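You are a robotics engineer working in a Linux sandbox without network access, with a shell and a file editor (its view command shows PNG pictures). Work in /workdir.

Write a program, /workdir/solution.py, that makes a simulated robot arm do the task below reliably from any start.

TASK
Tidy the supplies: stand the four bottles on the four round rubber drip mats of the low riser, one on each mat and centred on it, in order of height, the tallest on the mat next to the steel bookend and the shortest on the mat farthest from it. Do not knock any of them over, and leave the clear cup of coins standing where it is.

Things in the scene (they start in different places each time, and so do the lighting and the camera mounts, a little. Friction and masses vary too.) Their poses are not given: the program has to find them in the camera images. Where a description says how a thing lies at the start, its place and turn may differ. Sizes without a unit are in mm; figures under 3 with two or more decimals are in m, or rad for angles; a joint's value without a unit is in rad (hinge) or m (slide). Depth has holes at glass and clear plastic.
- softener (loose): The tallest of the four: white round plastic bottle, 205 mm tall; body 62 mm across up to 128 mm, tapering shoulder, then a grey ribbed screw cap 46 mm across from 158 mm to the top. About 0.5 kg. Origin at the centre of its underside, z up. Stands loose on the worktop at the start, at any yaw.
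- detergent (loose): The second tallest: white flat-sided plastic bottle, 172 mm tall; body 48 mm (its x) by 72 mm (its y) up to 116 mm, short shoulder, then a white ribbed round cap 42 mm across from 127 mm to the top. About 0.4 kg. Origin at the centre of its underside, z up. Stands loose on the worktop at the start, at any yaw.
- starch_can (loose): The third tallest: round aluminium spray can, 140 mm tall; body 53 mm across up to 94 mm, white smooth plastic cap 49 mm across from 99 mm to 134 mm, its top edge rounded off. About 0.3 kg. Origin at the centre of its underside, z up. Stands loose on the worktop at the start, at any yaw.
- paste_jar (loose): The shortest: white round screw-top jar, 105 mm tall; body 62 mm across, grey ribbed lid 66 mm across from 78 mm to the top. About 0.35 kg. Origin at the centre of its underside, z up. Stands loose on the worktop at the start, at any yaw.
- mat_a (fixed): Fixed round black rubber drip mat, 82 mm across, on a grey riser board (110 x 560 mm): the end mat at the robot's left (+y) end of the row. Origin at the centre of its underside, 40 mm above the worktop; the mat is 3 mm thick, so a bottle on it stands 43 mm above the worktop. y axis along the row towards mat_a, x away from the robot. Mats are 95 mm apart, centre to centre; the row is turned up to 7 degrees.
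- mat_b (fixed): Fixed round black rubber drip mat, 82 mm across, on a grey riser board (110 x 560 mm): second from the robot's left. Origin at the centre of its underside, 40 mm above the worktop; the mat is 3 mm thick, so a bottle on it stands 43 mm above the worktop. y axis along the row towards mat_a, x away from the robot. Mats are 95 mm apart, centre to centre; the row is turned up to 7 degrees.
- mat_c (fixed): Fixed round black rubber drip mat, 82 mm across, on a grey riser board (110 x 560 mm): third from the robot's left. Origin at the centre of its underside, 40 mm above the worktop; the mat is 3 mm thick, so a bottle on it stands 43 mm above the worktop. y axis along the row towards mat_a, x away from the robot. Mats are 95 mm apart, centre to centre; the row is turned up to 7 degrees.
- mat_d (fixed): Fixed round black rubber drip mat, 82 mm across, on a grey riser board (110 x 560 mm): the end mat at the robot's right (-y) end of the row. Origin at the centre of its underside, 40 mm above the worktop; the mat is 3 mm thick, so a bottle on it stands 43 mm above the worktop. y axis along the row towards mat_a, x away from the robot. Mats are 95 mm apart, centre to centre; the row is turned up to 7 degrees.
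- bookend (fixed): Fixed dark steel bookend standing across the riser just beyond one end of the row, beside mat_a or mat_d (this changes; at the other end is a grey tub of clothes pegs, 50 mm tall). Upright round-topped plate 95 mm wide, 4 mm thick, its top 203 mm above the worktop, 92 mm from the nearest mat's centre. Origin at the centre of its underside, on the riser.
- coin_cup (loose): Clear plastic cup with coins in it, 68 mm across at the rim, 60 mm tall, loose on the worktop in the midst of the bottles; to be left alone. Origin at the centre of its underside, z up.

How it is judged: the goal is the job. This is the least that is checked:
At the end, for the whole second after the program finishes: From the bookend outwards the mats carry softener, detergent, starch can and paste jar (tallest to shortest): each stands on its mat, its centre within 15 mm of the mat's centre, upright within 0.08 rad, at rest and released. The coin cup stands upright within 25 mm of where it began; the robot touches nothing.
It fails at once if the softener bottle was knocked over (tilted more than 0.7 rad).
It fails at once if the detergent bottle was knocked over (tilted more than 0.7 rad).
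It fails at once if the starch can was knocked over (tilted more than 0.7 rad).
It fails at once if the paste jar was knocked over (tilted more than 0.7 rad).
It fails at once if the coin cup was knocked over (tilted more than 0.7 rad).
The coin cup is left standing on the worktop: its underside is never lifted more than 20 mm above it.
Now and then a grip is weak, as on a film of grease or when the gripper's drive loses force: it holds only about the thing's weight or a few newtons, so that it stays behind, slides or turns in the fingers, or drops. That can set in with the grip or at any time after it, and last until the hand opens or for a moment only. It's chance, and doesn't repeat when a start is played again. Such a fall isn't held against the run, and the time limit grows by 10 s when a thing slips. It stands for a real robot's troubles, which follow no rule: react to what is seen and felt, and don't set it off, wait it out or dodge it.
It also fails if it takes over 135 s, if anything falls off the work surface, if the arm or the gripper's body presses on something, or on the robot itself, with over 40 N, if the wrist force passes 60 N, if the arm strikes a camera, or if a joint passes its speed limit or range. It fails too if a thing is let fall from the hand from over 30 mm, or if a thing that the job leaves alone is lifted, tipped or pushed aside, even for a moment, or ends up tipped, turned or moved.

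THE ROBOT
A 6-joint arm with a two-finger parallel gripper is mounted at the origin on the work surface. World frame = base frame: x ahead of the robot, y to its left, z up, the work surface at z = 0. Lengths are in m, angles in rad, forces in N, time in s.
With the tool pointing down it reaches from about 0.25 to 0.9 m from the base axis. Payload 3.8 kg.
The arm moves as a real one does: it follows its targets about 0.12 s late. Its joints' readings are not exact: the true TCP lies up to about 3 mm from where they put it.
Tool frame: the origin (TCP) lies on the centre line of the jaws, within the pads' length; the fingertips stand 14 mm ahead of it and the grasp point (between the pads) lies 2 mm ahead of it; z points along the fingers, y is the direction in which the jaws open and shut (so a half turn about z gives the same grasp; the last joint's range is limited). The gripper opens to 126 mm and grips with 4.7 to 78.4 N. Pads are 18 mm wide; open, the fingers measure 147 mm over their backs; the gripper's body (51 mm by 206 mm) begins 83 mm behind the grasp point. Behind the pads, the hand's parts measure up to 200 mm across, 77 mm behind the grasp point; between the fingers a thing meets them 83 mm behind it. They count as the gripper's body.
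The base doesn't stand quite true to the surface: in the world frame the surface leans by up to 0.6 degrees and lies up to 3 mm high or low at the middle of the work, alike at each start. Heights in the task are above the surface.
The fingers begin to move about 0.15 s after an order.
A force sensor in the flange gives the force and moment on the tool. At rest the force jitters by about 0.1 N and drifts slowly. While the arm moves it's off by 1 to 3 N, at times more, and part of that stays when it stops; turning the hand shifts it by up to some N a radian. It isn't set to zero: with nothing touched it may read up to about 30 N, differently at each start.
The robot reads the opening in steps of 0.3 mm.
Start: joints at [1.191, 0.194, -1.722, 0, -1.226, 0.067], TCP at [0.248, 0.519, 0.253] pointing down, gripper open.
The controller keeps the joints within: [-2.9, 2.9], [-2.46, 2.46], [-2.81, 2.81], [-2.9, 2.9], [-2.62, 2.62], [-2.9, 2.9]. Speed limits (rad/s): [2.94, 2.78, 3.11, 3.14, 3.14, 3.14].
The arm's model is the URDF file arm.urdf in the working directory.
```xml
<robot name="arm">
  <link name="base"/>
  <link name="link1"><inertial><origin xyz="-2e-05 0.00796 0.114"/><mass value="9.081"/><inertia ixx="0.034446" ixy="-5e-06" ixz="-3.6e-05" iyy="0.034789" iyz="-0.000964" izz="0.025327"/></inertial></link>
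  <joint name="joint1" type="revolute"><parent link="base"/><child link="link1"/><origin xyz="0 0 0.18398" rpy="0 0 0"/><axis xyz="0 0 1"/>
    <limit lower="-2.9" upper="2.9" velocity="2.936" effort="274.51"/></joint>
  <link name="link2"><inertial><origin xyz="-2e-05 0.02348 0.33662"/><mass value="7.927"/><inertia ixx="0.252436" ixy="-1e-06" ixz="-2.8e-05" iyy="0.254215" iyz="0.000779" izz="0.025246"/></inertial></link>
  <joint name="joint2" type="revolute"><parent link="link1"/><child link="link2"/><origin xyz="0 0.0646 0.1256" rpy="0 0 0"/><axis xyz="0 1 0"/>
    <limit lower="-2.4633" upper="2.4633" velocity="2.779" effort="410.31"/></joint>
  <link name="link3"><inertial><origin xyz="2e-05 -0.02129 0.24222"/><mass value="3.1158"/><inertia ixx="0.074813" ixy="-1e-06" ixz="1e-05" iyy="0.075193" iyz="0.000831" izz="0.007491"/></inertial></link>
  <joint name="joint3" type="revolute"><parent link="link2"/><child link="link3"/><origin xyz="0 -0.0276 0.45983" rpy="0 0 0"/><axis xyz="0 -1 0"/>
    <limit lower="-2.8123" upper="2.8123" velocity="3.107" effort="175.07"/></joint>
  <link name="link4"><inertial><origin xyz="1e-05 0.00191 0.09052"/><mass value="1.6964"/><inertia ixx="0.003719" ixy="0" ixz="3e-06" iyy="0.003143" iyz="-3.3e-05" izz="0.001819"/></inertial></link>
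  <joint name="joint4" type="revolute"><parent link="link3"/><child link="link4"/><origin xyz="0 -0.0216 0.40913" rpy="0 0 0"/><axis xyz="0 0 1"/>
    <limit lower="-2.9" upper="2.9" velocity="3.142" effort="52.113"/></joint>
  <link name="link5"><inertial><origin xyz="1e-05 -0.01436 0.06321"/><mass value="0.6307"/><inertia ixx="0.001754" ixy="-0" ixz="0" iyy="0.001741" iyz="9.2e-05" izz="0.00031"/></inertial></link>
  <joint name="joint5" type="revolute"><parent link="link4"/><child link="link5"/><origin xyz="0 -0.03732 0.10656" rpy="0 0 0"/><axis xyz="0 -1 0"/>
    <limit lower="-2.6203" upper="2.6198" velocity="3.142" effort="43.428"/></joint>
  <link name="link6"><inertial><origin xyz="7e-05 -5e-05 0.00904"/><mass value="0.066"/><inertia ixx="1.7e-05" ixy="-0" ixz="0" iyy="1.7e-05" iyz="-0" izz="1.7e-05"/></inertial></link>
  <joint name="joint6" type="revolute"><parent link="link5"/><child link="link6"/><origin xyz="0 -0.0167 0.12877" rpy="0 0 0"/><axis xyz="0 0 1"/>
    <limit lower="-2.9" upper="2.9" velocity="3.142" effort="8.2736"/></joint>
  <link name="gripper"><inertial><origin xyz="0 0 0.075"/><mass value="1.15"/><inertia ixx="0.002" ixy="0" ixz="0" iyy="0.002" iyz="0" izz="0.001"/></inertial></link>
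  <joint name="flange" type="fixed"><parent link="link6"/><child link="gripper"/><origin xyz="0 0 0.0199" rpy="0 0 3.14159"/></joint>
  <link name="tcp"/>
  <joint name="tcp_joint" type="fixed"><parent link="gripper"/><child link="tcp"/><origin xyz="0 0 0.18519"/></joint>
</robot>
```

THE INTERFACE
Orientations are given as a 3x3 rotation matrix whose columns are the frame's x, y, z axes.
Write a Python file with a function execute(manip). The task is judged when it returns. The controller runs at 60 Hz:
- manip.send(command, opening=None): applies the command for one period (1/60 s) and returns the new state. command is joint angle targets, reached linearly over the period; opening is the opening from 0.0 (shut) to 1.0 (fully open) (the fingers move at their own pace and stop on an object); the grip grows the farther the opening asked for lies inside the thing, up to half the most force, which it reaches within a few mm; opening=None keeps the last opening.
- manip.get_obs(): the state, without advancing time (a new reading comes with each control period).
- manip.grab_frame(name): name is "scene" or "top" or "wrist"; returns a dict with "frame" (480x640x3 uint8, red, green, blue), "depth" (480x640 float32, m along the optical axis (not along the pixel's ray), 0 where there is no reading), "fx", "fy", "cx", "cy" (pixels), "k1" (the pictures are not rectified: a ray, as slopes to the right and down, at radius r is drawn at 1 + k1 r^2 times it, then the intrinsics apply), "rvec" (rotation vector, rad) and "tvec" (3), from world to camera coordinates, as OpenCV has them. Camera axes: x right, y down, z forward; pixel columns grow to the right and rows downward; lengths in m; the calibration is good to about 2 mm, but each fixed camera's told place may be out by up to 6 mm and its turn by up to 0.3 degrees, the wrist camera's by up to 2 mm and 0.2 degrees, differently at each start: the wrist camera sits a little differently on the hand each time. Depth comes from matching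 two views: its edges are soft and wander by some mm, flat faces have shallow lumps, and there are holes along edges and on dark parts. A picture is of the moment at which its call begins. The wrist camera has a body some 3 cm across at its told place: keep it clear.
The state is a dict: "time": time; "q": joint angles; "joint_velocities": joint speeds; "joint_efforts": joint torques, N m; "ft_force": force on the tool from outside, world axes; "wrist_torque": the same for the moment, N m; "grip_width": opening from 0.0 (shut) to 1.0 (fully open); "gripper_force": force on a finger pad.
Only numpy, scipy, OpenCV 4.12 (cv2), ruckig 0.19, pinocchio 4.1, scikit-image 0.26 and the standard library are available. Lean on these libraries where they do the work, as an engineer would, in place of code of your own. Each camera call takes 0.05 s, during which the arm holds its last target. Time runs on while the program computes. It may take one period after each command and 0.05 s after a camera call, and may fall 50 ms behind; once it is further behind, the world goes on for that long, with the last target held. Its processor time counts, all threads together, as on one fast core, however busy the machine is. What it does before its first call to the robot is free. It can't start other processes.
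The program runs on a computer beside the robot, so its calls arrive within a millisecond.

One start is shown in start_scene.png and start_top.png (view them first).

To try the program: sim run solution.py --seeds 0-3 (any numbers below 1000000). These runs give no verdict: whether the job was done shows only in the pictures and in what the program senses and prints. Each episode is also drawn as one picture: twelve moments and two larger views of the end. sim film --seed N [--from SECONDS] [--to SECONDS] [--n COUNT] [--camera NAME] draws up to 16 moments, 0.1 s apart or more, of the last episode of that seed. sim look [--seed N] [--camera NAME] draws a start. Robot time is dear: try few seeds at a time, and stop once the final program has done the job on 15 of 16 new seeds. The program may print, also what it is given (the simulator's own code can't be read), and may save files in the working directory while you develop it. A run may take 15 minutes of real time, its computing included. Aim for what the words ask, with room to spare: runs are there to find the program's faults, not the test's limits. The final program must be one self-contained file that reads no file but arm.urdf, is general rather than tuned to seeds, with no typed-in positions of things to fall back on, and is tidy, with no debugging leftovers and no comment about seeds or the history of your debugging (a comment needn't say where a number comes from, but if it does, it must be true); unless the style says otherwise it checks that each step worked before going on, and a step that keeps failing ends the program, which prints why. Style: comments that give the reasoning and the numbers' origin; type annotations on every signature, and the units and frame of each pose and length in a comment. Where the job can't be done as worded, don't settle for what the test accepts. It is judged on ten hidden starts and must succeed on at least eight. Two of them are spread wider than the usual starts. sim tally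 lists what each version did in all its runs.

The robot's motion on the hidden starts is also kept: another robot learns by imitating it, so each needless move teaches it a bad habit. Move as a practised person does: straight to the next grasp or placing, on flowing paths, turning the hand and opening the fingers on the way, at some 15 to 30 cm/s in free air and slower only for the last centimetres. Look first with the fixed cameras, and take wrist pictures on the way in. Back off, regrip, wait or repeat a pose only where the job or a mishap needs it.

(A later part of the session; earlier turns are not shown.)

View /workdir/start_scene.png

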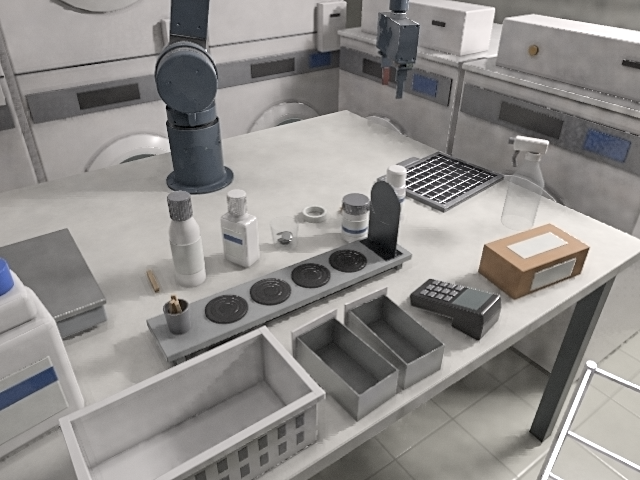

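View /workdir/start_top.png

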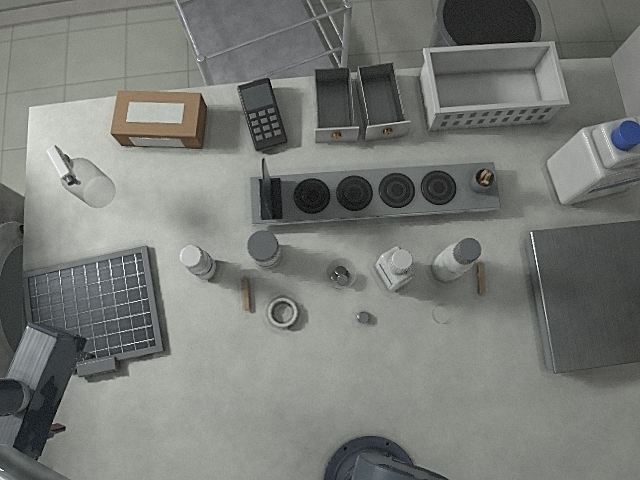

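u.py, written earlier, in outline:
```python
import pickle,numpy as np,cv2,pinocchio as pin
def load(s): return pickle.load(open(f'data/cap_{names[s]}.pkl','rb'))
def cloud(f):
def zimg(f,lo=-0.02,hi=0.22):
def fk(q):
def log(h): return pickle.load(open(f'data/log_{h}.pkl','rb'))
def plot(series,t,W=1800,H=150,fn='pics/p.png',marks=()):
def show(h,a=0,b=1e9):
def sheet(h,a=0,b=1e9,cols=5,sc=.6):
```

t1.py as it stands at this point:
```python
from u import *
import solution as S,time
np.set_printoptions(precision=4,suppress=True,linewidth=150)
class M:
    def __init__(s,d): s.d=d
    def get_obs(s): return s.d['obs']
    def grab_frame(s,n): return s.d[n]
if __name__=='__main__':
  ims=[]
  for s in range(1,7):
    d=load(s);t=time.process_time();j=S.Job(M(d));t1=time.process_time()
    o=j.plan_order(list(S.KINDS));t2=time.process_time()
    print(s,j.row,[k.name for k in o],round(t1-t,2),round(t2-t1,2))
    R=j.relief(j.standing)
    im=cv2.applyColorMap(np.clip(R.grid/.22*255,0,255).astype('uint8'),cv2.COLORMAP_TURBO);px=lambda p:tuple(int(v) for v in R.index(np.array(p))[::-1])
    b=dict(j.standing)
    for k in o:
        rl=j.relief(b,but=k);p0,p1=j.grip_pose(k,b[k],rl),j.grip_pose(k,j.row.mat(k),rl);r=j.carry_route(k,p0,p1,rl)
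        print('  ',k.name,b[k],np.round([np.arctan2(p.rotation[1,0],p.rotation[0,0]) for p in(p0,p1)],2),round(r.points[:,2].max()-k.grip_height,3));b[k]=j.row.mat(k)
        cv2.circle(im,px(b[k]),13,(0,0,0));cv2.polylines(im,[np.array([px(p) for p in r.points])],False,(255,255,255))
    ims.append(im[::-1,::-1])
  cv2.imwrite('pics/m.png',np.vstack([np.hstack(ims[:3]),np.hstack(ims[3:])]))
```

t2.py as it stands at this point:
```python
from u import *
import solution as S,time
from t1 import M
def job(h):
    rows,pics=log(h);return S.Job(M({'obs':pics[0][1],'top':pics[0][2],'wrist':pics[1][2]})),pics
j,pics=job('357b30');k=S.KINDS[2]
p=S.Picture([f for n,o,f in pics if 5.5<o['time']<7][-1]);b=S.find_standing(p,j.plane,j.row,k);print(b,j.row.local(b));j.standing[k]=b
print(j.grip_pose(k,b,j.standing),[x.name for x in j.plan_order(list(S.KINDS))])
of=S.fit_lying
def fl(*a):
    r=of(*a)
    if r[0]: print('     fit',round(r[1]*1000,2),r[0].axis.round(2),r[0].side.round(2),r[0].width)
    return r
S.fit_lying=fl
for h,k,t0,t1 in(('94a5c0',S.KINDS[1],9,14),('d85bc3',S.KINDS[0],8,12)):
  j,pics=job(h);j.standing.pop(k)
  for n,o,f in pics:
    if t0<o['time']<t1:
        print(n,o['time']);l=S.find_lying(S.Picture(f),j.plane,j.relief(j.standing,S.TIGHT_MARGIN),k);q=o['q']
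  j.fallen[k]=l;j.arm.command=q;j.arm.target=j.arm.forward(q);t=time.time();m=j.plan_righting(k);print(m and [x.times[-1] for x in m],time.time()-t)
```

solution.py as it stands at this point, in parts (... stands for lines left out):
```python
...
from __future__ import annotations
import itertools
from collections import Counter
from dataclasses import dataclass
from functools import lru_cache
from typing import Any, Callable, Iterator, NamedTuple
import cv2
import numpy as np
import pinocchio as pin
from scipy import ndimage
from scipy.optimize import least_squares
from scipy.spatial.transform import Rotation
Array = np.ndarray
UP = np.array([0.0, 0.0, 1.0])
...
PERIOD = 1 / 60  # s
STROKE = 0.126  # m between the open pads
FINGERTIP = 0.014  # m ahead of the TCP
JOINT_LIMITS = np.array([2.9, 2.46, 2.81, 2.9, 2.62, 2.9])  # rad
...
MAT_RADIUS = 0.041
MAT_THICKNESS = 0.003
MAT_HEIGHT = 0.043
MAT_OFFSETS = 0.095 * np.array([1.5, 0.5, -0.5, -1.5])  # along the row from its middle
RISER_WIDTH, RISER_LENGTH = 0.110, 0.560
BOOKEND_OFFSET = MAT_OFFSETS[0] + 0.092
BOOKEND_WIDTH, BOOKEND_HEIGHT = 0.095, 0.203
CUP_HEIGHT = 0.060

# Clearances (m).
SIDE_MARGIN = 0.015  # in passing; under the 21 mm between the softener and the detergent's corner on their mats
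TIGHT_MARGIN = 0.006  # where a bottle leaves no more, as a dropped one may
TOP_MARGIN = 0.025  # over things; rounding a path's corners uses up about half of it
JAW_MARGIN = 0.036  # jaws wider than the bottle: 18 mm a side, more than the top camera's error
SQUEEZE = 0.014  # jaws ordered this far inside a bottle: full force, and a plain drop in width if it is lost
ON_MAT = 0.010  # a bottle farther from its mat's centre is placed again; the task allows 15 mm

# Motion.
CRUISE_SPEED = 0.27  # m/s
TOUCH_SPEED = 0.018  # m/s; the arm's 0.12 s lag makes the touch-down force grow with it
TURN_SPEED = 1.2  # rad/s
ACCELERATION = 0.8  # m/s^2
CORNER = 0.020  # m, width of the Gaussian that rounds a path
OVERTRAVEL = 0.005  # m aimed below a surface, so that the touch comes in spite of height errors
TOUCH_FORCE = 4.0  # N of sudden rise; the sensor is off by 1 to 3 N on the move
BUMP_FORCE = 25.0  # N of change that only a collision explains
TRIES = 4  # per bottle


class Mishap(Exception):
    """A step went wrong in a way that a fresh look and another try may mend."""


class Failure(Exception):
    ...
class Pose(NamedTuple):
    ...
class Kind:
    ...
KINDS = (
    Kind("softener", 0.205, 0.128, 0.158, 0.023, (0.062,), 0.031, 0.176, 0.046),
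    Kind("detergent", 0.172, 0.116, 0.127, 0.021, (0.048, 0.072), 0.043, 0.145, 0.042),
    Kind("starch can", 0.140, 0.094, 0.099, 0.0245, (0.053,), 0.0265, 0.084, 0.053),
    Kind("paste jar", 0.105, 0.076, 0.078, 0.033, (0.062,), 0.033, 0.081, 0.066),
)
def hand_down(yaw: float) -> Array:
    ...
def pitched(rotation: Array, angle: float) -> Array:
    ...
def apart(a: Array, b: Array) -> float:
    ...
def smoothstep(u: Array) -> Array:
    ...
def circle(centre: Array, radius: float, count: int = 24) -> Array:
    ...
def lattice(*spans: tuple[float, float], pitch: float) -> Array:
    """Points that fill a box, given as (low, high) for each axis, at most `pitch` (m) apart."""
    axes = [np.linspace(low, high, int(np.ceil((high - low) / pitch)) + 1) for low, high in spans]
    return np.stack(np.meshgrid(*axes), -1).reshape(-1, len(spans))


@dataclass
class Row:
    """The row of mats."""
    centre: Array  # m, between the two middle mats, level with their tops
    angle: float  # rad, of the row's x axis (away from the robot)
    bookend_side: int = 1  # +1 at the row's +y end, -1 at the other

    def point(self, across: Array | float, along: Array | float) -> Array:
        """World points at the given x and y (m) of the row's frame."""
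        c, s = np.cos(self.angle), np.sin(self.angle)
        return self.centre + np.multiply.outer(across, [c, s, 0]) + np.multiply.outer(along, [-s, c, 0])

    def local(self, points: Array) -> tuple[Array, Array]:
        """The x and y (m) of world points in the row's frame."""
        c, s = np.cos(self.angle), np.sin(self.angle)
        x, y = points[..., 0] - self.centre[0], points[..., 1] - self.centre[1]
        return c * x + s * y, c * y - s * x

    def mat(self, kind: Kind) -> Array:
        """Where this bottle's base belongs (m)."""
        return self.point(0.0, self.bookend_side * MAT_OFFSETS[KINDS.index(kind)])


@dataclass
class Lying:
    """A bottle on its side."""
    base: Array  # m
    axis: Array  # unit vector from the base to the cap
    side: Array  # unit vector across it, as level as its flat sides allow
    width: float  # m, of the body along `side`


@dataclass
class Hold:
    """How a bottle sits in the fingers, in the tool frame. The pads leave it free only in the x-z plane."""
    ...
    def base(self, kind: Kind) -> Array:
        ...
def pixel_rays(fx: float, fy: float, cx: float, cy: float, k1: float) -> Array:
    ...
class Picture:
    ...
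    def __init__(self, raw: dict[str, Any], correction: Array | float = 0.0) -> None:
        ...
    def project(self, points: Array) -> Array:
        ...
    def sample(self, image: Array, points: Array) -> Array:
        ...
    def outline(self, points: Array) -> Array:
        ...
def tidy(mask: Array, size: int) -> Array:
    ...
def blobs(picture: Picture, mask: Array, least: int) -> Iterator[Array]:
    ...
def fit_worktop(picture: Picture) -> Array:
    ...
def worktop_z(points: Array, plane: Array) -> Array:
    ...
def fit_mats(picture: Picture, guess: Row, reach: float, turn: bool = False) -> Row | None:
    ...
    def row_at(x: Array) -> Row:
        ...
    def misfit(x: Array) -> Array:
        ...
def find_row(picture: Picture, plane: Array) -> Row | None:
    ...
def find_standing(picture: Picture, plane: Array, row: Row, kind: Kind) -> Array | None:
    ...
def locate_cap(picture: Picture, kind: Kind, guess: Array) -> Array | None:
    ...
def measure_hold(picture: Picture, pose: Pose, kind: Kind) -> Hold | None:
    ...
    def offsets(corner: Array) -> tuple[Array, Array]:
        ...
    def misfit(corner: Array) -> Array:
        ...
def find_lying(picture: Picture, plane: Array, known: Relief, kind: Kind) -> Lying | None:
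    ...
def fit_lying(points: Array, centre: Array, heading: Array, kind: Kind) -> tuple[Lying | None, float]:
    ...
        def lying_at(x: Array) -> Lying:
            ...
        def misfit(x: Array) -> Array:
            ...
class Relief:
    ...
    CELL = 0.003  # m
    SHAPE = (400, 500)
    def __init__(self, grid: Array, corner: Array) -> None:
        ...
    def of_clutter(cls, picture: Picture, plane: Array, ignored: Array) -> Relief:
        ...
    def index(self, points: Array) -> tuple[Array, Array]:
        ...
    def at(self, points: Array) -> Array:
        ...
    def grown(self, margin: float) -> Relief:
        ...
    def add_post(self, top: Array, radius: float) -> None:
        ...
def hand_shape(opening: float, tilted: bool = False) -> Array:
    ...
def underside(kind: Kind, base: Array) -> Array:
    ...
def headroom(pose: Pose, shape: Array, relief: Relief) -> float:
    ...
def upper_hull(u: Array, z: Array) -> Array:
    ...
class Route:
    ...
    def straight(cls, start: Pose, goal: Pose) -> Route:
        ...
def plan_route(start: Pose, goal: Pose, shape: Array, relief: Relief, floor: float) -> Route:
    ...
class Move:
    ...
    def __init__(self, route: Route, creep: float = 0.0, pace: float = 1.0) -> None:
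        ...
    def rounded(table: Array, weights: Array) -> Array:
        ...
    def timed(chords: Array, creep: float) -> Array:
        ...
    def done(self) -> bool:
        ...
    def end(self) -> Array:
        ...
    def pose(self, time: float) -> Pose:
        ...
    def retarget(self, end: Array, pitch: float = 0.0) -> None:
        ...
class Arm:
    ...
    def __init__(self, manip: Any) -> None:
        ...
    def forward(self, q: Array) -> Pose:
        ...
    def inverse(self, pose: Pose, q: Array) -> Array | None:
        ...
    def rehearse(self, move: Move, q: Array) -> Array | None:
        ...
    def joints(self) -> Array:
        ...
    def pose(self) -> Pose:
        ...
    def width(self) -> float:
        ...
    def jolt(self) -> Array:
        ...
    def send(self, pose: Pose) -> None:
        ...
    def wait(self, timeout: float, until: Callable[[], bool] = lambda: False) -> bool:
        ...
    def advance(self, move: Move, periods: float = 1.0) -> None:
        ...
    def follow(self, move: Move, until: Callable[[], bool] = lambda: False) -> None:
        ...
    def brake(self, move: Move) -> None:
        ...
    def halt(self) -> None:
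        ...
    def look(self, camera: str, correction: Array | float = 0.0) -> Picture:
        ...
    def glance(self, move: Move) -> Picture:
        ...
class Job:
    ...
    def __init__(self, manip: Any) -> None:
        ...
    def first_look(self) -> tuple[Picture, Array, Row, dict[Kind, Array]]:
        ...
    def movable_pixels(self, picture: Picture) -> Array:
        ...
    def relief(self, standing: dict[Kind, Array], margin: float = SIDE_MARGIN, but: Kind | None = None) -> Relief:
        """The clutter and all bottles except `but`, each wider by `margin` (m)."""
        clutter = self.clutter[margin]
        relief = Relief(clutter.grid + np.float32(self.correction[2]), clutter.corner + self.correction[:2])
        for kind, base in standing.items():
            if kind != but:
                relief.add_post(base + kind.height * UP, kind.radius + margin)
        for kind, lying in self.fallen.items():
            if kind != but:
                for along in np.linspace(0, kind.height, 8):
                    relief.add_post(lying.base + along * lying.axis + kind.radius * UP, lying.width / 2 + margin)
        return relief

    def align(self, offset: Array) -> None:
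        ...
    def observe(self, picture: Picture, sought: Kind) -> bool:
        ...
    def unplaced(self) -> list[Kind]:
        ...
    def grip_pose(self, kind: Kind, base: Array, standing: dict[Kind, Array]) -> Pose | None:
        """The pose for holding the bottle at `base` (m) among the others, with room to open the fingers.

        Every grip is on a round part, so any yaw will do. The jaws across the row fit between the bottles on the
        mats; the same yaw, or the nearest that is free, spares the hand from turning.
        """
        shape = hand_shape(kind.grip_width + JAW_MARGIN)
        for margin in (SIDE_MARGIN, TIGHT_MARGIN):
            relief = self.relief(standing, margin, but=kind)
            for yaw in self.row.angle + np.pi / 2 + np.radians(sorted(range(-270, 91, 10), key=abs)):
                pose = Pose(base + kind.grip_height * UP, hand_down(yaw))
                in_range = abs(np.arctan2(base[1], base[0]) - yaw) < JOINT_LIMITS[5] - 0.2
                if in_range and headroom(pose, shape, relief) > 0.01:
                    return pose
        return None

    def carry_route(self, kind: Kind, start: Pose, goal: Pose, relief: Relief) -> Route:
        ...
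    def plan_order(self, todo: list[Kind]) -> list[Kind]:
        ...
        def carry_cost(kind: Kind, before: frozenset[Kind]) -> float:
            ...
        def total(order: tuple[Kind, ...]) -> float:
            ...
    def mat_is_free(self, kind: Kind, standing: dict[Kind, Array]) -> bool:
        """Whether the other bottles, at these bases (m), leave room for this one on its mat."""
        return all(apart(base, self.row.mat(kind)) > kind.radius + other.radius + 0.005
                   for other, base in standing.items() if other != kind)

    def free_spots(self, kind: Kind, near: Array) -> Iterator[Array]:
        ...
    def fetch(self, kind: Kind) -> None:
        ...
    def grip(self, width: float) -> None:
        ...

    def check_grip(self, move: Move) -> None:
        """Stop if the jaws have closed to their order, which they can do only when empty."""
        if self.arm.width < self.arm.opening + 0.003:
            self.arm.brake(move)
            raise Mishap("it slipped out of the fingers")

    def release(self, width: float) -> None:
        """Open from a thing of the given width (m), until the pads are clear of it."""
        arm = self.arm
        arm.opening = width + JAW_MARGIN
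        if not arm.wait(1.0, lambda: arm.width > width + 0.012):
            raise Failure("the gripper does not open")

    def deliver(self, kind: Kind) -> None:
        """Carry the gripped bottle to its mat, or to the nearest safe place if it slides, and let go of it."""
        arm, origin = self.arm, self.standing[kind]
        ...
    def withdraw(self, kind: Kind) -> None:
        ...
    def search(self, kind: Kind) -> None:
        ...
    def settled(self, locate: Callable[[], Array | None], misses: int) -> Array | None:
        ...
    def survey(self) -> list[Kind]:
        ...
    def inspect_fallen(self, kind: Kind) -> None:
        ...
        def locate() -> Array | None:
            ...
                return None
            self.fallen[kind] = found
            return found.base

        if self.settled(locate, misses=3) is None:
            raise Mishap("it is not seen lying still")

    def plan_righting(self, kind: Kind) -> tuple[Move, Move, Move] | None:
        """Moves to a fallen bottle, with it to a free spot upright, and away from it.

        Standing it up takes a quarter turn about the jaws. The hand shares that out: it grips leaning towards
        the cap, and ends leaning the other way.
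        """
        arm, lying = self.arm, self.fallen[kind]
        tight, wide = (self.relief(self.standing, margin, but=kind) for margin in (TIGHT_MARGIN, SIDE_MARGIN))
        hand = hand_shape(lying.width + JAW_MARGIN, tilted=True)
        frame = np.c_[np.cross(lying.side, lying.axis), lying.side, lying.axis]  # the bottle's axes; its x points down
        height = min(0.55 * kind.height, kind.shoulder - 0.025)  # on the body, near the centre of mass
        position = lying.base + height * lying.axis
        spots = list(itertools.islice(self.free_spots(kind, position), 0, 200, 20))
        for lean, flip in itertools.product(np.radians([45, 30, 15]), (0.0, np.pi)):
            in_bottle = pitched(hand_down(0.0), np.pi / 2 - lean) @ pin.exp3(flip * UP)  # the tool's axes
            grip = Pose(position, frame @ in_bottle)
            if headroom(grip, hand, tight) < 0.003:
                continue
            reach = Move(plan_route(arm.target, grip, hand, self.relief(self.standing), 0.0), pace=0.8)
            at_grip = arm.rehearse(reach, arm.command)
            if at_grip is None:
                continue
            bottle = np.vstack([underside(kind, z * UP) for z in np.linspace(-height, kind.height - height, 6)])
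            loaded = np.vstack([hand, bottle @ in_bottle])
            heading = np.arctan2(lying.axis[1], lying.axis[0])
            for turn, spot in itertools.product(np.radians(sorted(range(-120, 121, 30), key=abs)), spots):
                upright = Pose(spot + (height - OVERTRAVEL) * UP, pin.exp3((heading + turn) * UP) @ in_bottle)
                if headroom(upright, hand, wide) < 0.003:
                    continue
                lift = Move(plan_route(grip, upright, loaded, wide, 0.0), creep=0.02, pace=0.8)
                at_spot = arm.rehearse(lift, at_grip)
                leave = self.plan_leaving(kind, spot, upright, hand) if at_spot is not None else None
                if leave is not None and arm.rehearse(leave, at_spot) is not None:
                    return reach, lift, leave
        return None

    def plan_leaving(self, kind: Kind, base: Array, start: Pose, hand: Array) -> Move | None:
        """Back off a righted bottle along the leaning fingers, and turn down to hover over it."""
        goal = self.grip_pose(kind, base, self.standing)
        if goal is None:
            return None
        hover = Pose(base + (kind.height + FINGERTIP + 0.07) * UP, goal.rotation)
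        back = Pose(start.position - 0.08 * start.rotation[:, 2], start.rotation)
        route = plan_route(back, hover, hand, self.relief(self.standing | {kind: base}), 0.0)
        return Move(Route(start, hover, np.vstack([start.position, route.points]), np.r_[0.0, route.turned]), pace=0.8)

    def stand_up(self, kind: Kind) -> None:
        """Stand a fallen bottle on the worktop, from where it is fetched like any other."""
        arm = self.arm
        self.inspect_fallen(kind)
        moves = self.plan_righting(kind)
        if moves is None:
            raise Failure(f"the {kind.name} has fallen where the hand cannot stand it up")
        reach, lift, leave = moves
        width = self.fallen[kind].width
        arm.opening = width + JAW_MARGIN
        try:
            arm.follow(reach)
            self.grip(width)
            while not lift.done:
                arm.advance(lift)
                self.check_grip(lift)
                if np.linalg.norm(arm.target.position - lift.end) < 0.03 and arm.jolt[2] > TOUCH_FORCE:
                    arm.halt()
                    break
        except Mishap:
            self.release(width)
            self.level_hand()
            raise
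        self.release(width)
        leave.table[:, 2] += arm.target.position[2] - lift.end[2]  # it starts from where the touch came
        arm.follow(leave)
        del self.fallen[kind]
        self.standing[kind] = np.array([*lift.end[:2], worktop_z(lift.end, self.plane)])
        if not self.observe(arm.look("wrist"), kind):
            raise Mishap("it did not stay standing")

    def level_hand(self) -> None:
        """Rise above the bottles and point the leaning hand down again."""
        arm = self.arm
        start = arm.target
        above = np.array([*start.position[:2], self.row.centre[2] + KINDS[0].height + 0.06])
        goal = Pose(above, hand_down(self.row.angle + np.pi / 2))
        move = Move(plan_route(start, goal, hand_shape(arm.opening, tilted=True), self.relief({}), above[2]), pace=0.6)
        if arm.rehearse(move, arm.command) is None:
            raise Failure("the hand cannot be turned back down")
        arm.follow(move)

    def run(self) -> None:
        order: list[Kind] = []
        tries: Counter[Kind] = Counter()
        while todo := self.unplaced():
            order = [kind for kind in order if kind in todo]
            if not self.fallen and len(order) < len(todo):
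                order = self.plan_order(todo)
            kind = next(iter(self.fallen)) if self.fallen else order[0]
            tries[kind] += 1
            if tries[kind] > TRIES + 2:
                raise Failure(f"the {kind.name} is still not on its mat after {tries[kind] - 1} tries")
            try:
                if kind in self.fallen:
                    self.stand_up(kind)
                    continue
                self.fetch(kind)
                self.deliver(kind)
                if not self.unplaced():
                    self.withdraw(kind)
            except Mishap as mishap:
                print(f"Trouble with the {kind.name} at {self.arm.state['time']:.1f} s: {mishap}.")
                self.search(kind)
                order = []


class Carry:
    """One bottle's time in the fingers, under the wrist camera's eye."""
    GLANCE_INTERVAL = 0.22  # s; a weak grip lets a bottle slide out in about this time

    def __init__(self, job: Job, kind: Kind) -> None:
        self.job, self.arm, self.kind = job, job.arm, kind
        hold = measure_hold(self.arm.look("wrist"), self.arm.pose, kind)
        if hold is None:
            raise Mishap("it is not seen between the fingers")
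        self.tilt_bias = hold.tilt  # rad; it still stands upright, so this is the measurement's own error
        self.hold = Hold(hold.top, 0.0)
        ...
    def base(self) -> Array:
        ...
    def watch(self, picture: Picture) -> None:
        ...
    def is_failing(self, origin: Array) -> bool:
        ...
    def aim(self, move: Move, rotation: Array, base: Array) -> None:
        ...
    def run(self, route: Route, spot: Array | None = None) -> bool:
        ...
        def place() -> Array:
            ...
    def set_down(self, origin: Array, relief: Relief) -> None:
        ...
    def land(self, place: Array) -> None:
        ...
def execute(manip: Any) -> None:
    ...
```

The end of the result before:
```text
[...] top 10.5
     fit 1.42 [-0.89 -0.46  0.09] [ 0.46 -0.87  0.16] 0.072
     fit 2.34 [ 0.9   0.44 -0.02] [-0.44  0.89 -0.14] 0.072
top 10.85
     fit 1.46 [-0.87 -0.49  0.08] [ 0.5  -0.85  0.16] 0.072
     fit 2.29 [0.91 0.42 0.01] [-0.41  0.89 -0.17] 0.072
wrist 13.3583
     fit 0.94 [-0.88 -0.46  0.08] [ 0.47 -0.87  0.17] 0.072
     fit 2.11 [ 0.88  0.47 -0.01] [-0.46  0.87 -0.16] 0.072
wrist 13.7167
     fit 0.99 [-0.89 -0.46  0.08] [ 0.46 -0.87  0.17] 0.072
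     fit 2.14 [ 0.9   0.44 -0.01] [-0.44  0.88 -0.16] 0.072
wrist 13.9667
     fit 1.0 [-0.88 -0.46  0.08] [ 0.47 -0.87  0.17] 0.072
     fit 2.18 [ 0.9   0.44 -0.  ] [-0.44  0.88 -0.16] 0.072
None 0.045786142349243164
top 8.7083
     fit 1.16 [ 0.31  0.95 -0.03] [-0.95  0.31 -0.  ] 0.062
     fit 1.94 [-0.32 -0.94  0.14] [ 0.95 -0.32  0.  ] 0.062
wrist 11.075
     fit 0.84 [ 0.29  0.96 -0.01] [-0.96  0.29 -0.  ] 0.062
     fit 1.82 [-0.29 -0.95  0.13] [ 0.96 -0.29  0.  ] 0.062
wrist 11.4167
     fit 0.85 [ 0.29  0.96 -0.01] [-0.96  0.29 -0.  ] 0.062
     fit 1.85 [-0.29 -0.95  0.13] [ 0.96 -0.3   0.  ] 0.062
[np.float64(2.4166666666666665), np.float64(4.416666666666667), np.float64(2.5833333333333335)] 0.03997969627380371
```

```bash
cd /workdir; cat > t3.py <<'E'
from u import *
import solution as S,time,collections
from t1 import M
rng=np.random.default_rng(0);res=collections.Counter();ts=[]
oh,orh=S.headroom,S.Arm.rehearse
for s in range(1,7):
  j=S.Job(M(load(s)));st=dict(j.standing)
  for k in S.KINDS:
    j.standing={a:b for a,b in st.items() if a!=k};j.fallen={};R=j.relief(j.standing,S.TIGHT_MARGIN);n=0
    while n<8:
      c=np.array([rng.uniform(.35,.58),rng.uniform(-.3,.3),0]);a=rng.uniform(-np.pi,np.pi);ax=np.array([np.cos(a),np.sin(a),0]);sd=np.cross(S.UP,ax);w=k.body_widths[-1]
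      c[2]=S.worktop_z(c,j.plane)+k.body_widths[0]/2
      pts=np.array([c+ax*u*k.height+sd*v*w for u in np.linspace(-.5,.5,8) for v in(-.4,0,.4)])
      if (R.at(pts)-S.worktop_z(pts,j.plane)).max()>.008: continue
      n+=1;j.fallen={k:S.Lying(c-ax*k.height/2,ax,sd,w)}
      P=S.Pose(np.array([c[0],c[1]-.04,.29]),S.hand_down(j.row.angle+np.pi/2));j.arm.command=j.arm.inverse(P,np.array([0,.2,-1.7,0,-1.2,-1.5]));j.arm.target=P
      log=[]
      S.Arm.rehearse=lambda s_,m,q:(log.append(orh(s_,m,q)),log[-1])[1]
      t=time.time();m=j.plan_righting(k);ts.append(time.time()-t)
      why='ok' if m else 'grip' if not log else 'reach' if all(l is None for l in log) else 'later'
      res[k.name,why]+=1
      if why in('reach','later'): print(s,k.name,c.round(2),round(np.degrees(a)),why,len(log),round(ts[-1],1))
print(sorted(res.items()),max(ts))
E
OMP_NUM_THREADS=1 python3 t3.py
```

```text
1 paste jar [ 0.49 -0.25  0.03] 49 later 3 0.0
2 paste jar [ 0.43 -0.03  0.04] -71 later 1 0.0
2 paste jar [0.36 0.26 0.03] -165 later 37 0.3
3 paste jar [ 0.36 -0.04  0.04] 28 later 5 0.1
4 paste jar [0.37 0.04 0.03] 163 later 21 0.4
6 starch can [ 0.38 -0.12  0.03] 147 later 4 0.1
6 paste jar [ 0.44 -0.12  0.04] 121 later 4 0.1
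6 paste jar [ 0.51 -0.26  0.04] 83 later 3 0.1
[(('detergent', 'grip'), 22), (('detergent', 'ok'), 26), (('paste jar', 'grip'), 20), (('paste jar', 'later'), 7), (('paste jar', 'ok'), 21), (('softener', 'grip'), 28), (('softener', 'ok'), 20), (('starch can', 'grip'), 32), (('starch can', 'later'), 1), (('starch can', 'ok'), 15)] 0.6317005157470703
```

```bash
cd /workdir; cat > ed5.py <<'E'
s=open('solution.py').read()
def rep(a,b):
    global s
    assert s.count(a)==1,a
    s=s.replace(a,b)
a=s.index('    def plan_righting');b=s.index('    def plan_leaving')
s=s[:a]+'''    def plan_righting(self, kind: Kind) -> tuple[Move, Move, Move] | None:
        """Moves to a fallen bottle, with it to a free spot upright, and away from it.

        Standing it up takes a quarter turn about the jaws. The hand shares that out: it grips leaning towards
        the cap, and ends leaning the other way.
        """
        arm, lying = self.arm, self.fallen[kind]
        tight, wide = (self.relief(self.standing, margin, but=kind) for margin in (TIGHT_MARGIN, SIDE_MARGIN))
        hand = hand_shape(lying.width + 2 * TIGHT_JAW_GAP, tilted=True)
        frame = np.c_[np.cross(lying.side, lying.axis), lying.side, lying.axis]  # the bottle's axes; x points down
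        heading = np.arctan2(lying.axis[1], lying.axis[0])
        spots = list(itertools.islice(self.free_spots(kind, lying.base + lying.axis * kind.height / 2), 0, 400, 20))
        heights = np.array([0.8, 0.65, 0.95]) * kind.shoulder  # on the body, at or above the centre of mass
        for height, lean, flip in itertools.product(heights, np.radians([45, 30, 60, 15, 0]), (0.0, np.pi)):
            in_bottle = pitched(hand_down(0.0), np.pi / 2 - lean) @ pin.exp3(flip * UP)  # the tool's axes
            # 4 mm above the bottle's axis, the pads still cover its widest part and the tips clear a clothes peg.
            base = np.array([0.004, 0.0, -height])  # from the TCP, in the bottle's axes
            grip = Pose(lying.base - frame @ base, frame @ in_bottle)
            if headroom(grip, hand, tight) < 0.003:
                continue
            reach = Move(plan_route(arm.target, grip, hand, self.relief(self.standing), 0.0), creep=0.004, pace=0.8)
            at_grip = arm.rehearse(reach, arm.command)
            if at_grip is None:
                continue
            bottle = np.vstack([underside(kind, base + z * UP) for z in np.linspace(0, kind.height, 6)])
            loaded = np.vstack([hand, bottle @ in_bottle])
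            for turn, spot in itertools.product(np.radians(sorted(range(-150, 151, 30), key=abs)), spots):
                yaw = pin.exp3((heading + turn) * UP)
                upright = Pose(spot - yaw @ base - OVERTRAVEL * UP, yaw @ in_bottle)
                if headroom(upright, hand, wide) < 0.003:
                    continue
                lift = Move(plan_route(grip, upright, loaded, wide, 0.0), creep=0.02, pace=0.8)
                at_spot = arm.rehearse(lift, at_grip)
                leave = self.plan_leaving(kind, spot, upright, hand) if at_spot is not None else None
                if leave is not None and arm.rehearse(leave, at_spot) is not None:
                    return reach, lift, leave
        return None

'''+s[b:]
rep('''SQUEEZE = 0.014 ''','''TIGHT_JAW_GAP = 0.010  # a side, at a fallen bottle, which the wrist camera has measured at rest
SQUEEZE = 0.014 ''')
rep('''    def release(self, width: float) -> None:
        """Open from a thing of the given width (m), until the pads are clear of it."""
        arm = self.arm
        arm.opening = width + JAW_MARGIN
''','''    def release(self, width: float, gap: float = JAW_GAP) -> None:
        """Open from a thing of the given width (m) to `gap` (m) a side; returns once the pads are clear of it."""
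        arm = self.arm
        arm.opening = width + 2 * gap
''')
rep('JAW_MARGIN = 0.036  # jaws wider than the bottle: 18 mm a side, more than the top camera\'s error','JAW_GAP = 0.018  # between each open pad and the bottle; more than the top camera\'s error')
a=s.index('    def stand_up');b=s.index('    def level_hand')
s=s[:a]+'''    def stand_up(self, kind: Kind) -> bool:
        """Stand a fallen bottle on the worktop, to be fetched like any other; False if there is no room to."""
        arm = self.arm
        self.inspect_fallen(kind)
        moves = self.plan_righting(kind)
        if moves is None:
            return False
        reach, lift, leave = moves
        width = self.fallen[kind].width
        arm.opening = width + 2 * TIGHT_JAW_GAP
        try:
            arm.follow(reach)
            self.grip(width)
            while not lift.done:
                arm.advance(lift)
                self.check_grip(lift)
                if np.linalg.norm(arm.target.position - lift.end) < 0.04 and arm.jolt[2] > TOUCH_FORCE:
                    arm.halt()
                    break
        except Mishap:
            self.release(width, TIGHT_JAW_GAP)
            self.level_hand()
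            raise
        self.release(width, TIGHT_JAW_GAP)
        leave.table[:, 2] += arm.target.position[2] - lift.end[2]  # it starts from where the touch came
        arm.follow(leave)
        del self.fallen[kind]
        self.standing[kind] = np.array([*leave.end[:2], worktop_z(leave.end, self.plane)])
        if not self.observe(arm.look("wrist"), kind):
            raise Mishap("it did not stay standing")
        return True

'''+s[b:]
a=s.index('    def run(self) -> None:');b=s.index('class Carry')
s=s[:a]+'''    def run(self) -> None:
        order: list[Kind] = []
        tries: Counter[Kind] = Counter()
        hemmed_in: set[Kind] = set()  # fallen bottles that wait until the others are out of the way
        while todo := self.unplaced():
            upright = [kind for kind in todo if kind in self.standing]
            fallen = [kind for kind in self.fallen if kind not in hemmed_in or not upright]
            order = [kind for kind in order if kind in upright]
            if not fallen and len(order) < len(upright):
                order = self.plan_order(upright)
            kind = (fallen or order)[0]
            tries[kind] += 1
            if tries[kind] > TRIES:
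                raise Failure(f"the {kind.name} is still not on its mat after {TRIES} tries")
            try:
                if not fallen:
                    self.fetch(kind)
                    self.deliver(kind)
                    if not self.unplaced():
                        self.withdraw(kind)
                elif not self.stand_up(kind):
                    if not upright:
                        raise Failure(f"the {kind.name} has fallen where the hand cannot stand it up")
                    hemmed_in.add(kind)
            except Mishap as mishap:
                print(f"Trouble with the {kind.name} at {self.arm.state['time']:.1f} s: {mishap}.")
                self.search(kind)
                order = []


'''+s[b:]
rep('TRIES = 4  # per bottle','TRIES = 6  # of any one step')
s=s.replace('JAW_MARGIN','2 * JAW_GAP')
rep('''        return all(apart(base, self.row.mat(kind)) > kind.radius + other.radius + 0.005
                   for other, base in standing.items() if other != kind)
''','''        mat = self.row.mat(kind)
        taken = [(base, other.radius) for other, base in standing.items() if other != kind]
        taken += [(point, lying.width / 2) for other, lying in self.fallen.items() for point in lying.spine(other)]
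        return all(apart(point, mat) > kind.radius + radius + 0.005 for point, radius in taken)
''')
rep('''                for along in np.linspace(0, kind.height, 8):
                    relief.add_post(lying.base + along * lying.axis + kind.radius * UP, lying.width / 2 + margin)''','''                for point in lying.spine(kind):
                    relief.add_post(point + kind.radius * UP, lying.width / 2 + margin)''')
rep('''body along `side`
''','''body along `side`

    def spine(self, kind: Kind) -> Array:
        """Points (m) along its axis."""
        return self.base + np.outer(np.linspace(0, kind.height, 8), self.axis)
''')
open('solution.py','w').write(s)
E
python3 ed5.py; sed -i 's/j.standing={a:b for a,b in st.items() if a!=k}/j.standing={a:j.row.mat(a) for a,b in st.items() if a!=k}/' t3.py; OMP_NUM_THREADS=1 python3 t3.py;OMP_NUM_THREADS=1 python3 t2.py | grep -v fit
```

```text
1 starch can [ 0.49 -0.05  0.03] 41 later 35 0.5
2 starch can [0.41 0.27 0.03] -140 later 6 0.2
2 starch can [ 0.48 -0.08  0.03] 38 later 12 0.4
2 paste jar [0.51 0.12 0.04] -22 later 4 0.1
2 paste jar [0.5  0.02 0.04] -30 later 3 0.1
2 paste jar [ 0.48 -0.12  0.04] -12 later 15 0.4
4 starch can [ 0.42 -0.26  0.03] 2 later 20 0.2
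4 starch can [ 0.43 -0.2   0.03] 80 later 30 0.4
4 starch can [ 0.4  -0.01  0.03] -80 later 26 0.2
4 paste jar [ 0.38 -0.3   0.03] -6 later 17 0.2
4 paste jar [0.39 0.01 0.03] -101 later 4 0.1
5 softener [ 0.5  -0.16  0.03] 75 later 13 0.4
5 detergent [0.4  0.11 0.03] -160 reach 2 0.1
5 paste jar [ 0.51 -0.06  0.03] -4 later 18 0.4
6 paste jar [ 0.52 -0.08  0.04] 31 later 7 0.1
[(('detergent', 'grip'), 5), (('detergent', 'ok'), 42), (('detergent', 'reach'), 1), (('paste jar', 'grip'), 4), (('paste jar', 'later'), 7), (('paste jar', 'ok'), 37), (('softener', 'grip'), 5), (('softener', 'later'), 1), (('softener', 'ok'), 42), (('starch can', 'grip'), 9), (('starch can', 'later'), 6), (('starch can', 'ok'), 33)] 2.9774928092956543
[0.5815 0.2192 0.0008] (np.float64(-0.08276091357668768), np.float64(0.22603651927069804))
Pose(position=array([0.5815, 0.2192, 0.0848]), rotation=array([[ 0.8916,  0.4528,  0.    ],
       [ 0.4528, -0.8916,  0.    ],
       [ 0.    ,  0.    , -1.    ]])) ['paste jar', 'softener', 'starch can', 'detergent']
top 9.5167
top 10.15
top 10.5
top 10.85
wrist 13.3583
wrist 13.7167
wrist 13.9667
[np.float64(4.25), np.float64(4.8), np.float64(3.6999999999999997)] 0.20866870880126953
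top 8.7083
wrist 11.075
wrist 11.4167
[np.float64(3.033333333333333), np.float64(4.416666666666667), np.float64(2.5833333333333335)] 0.06754779815673828
```

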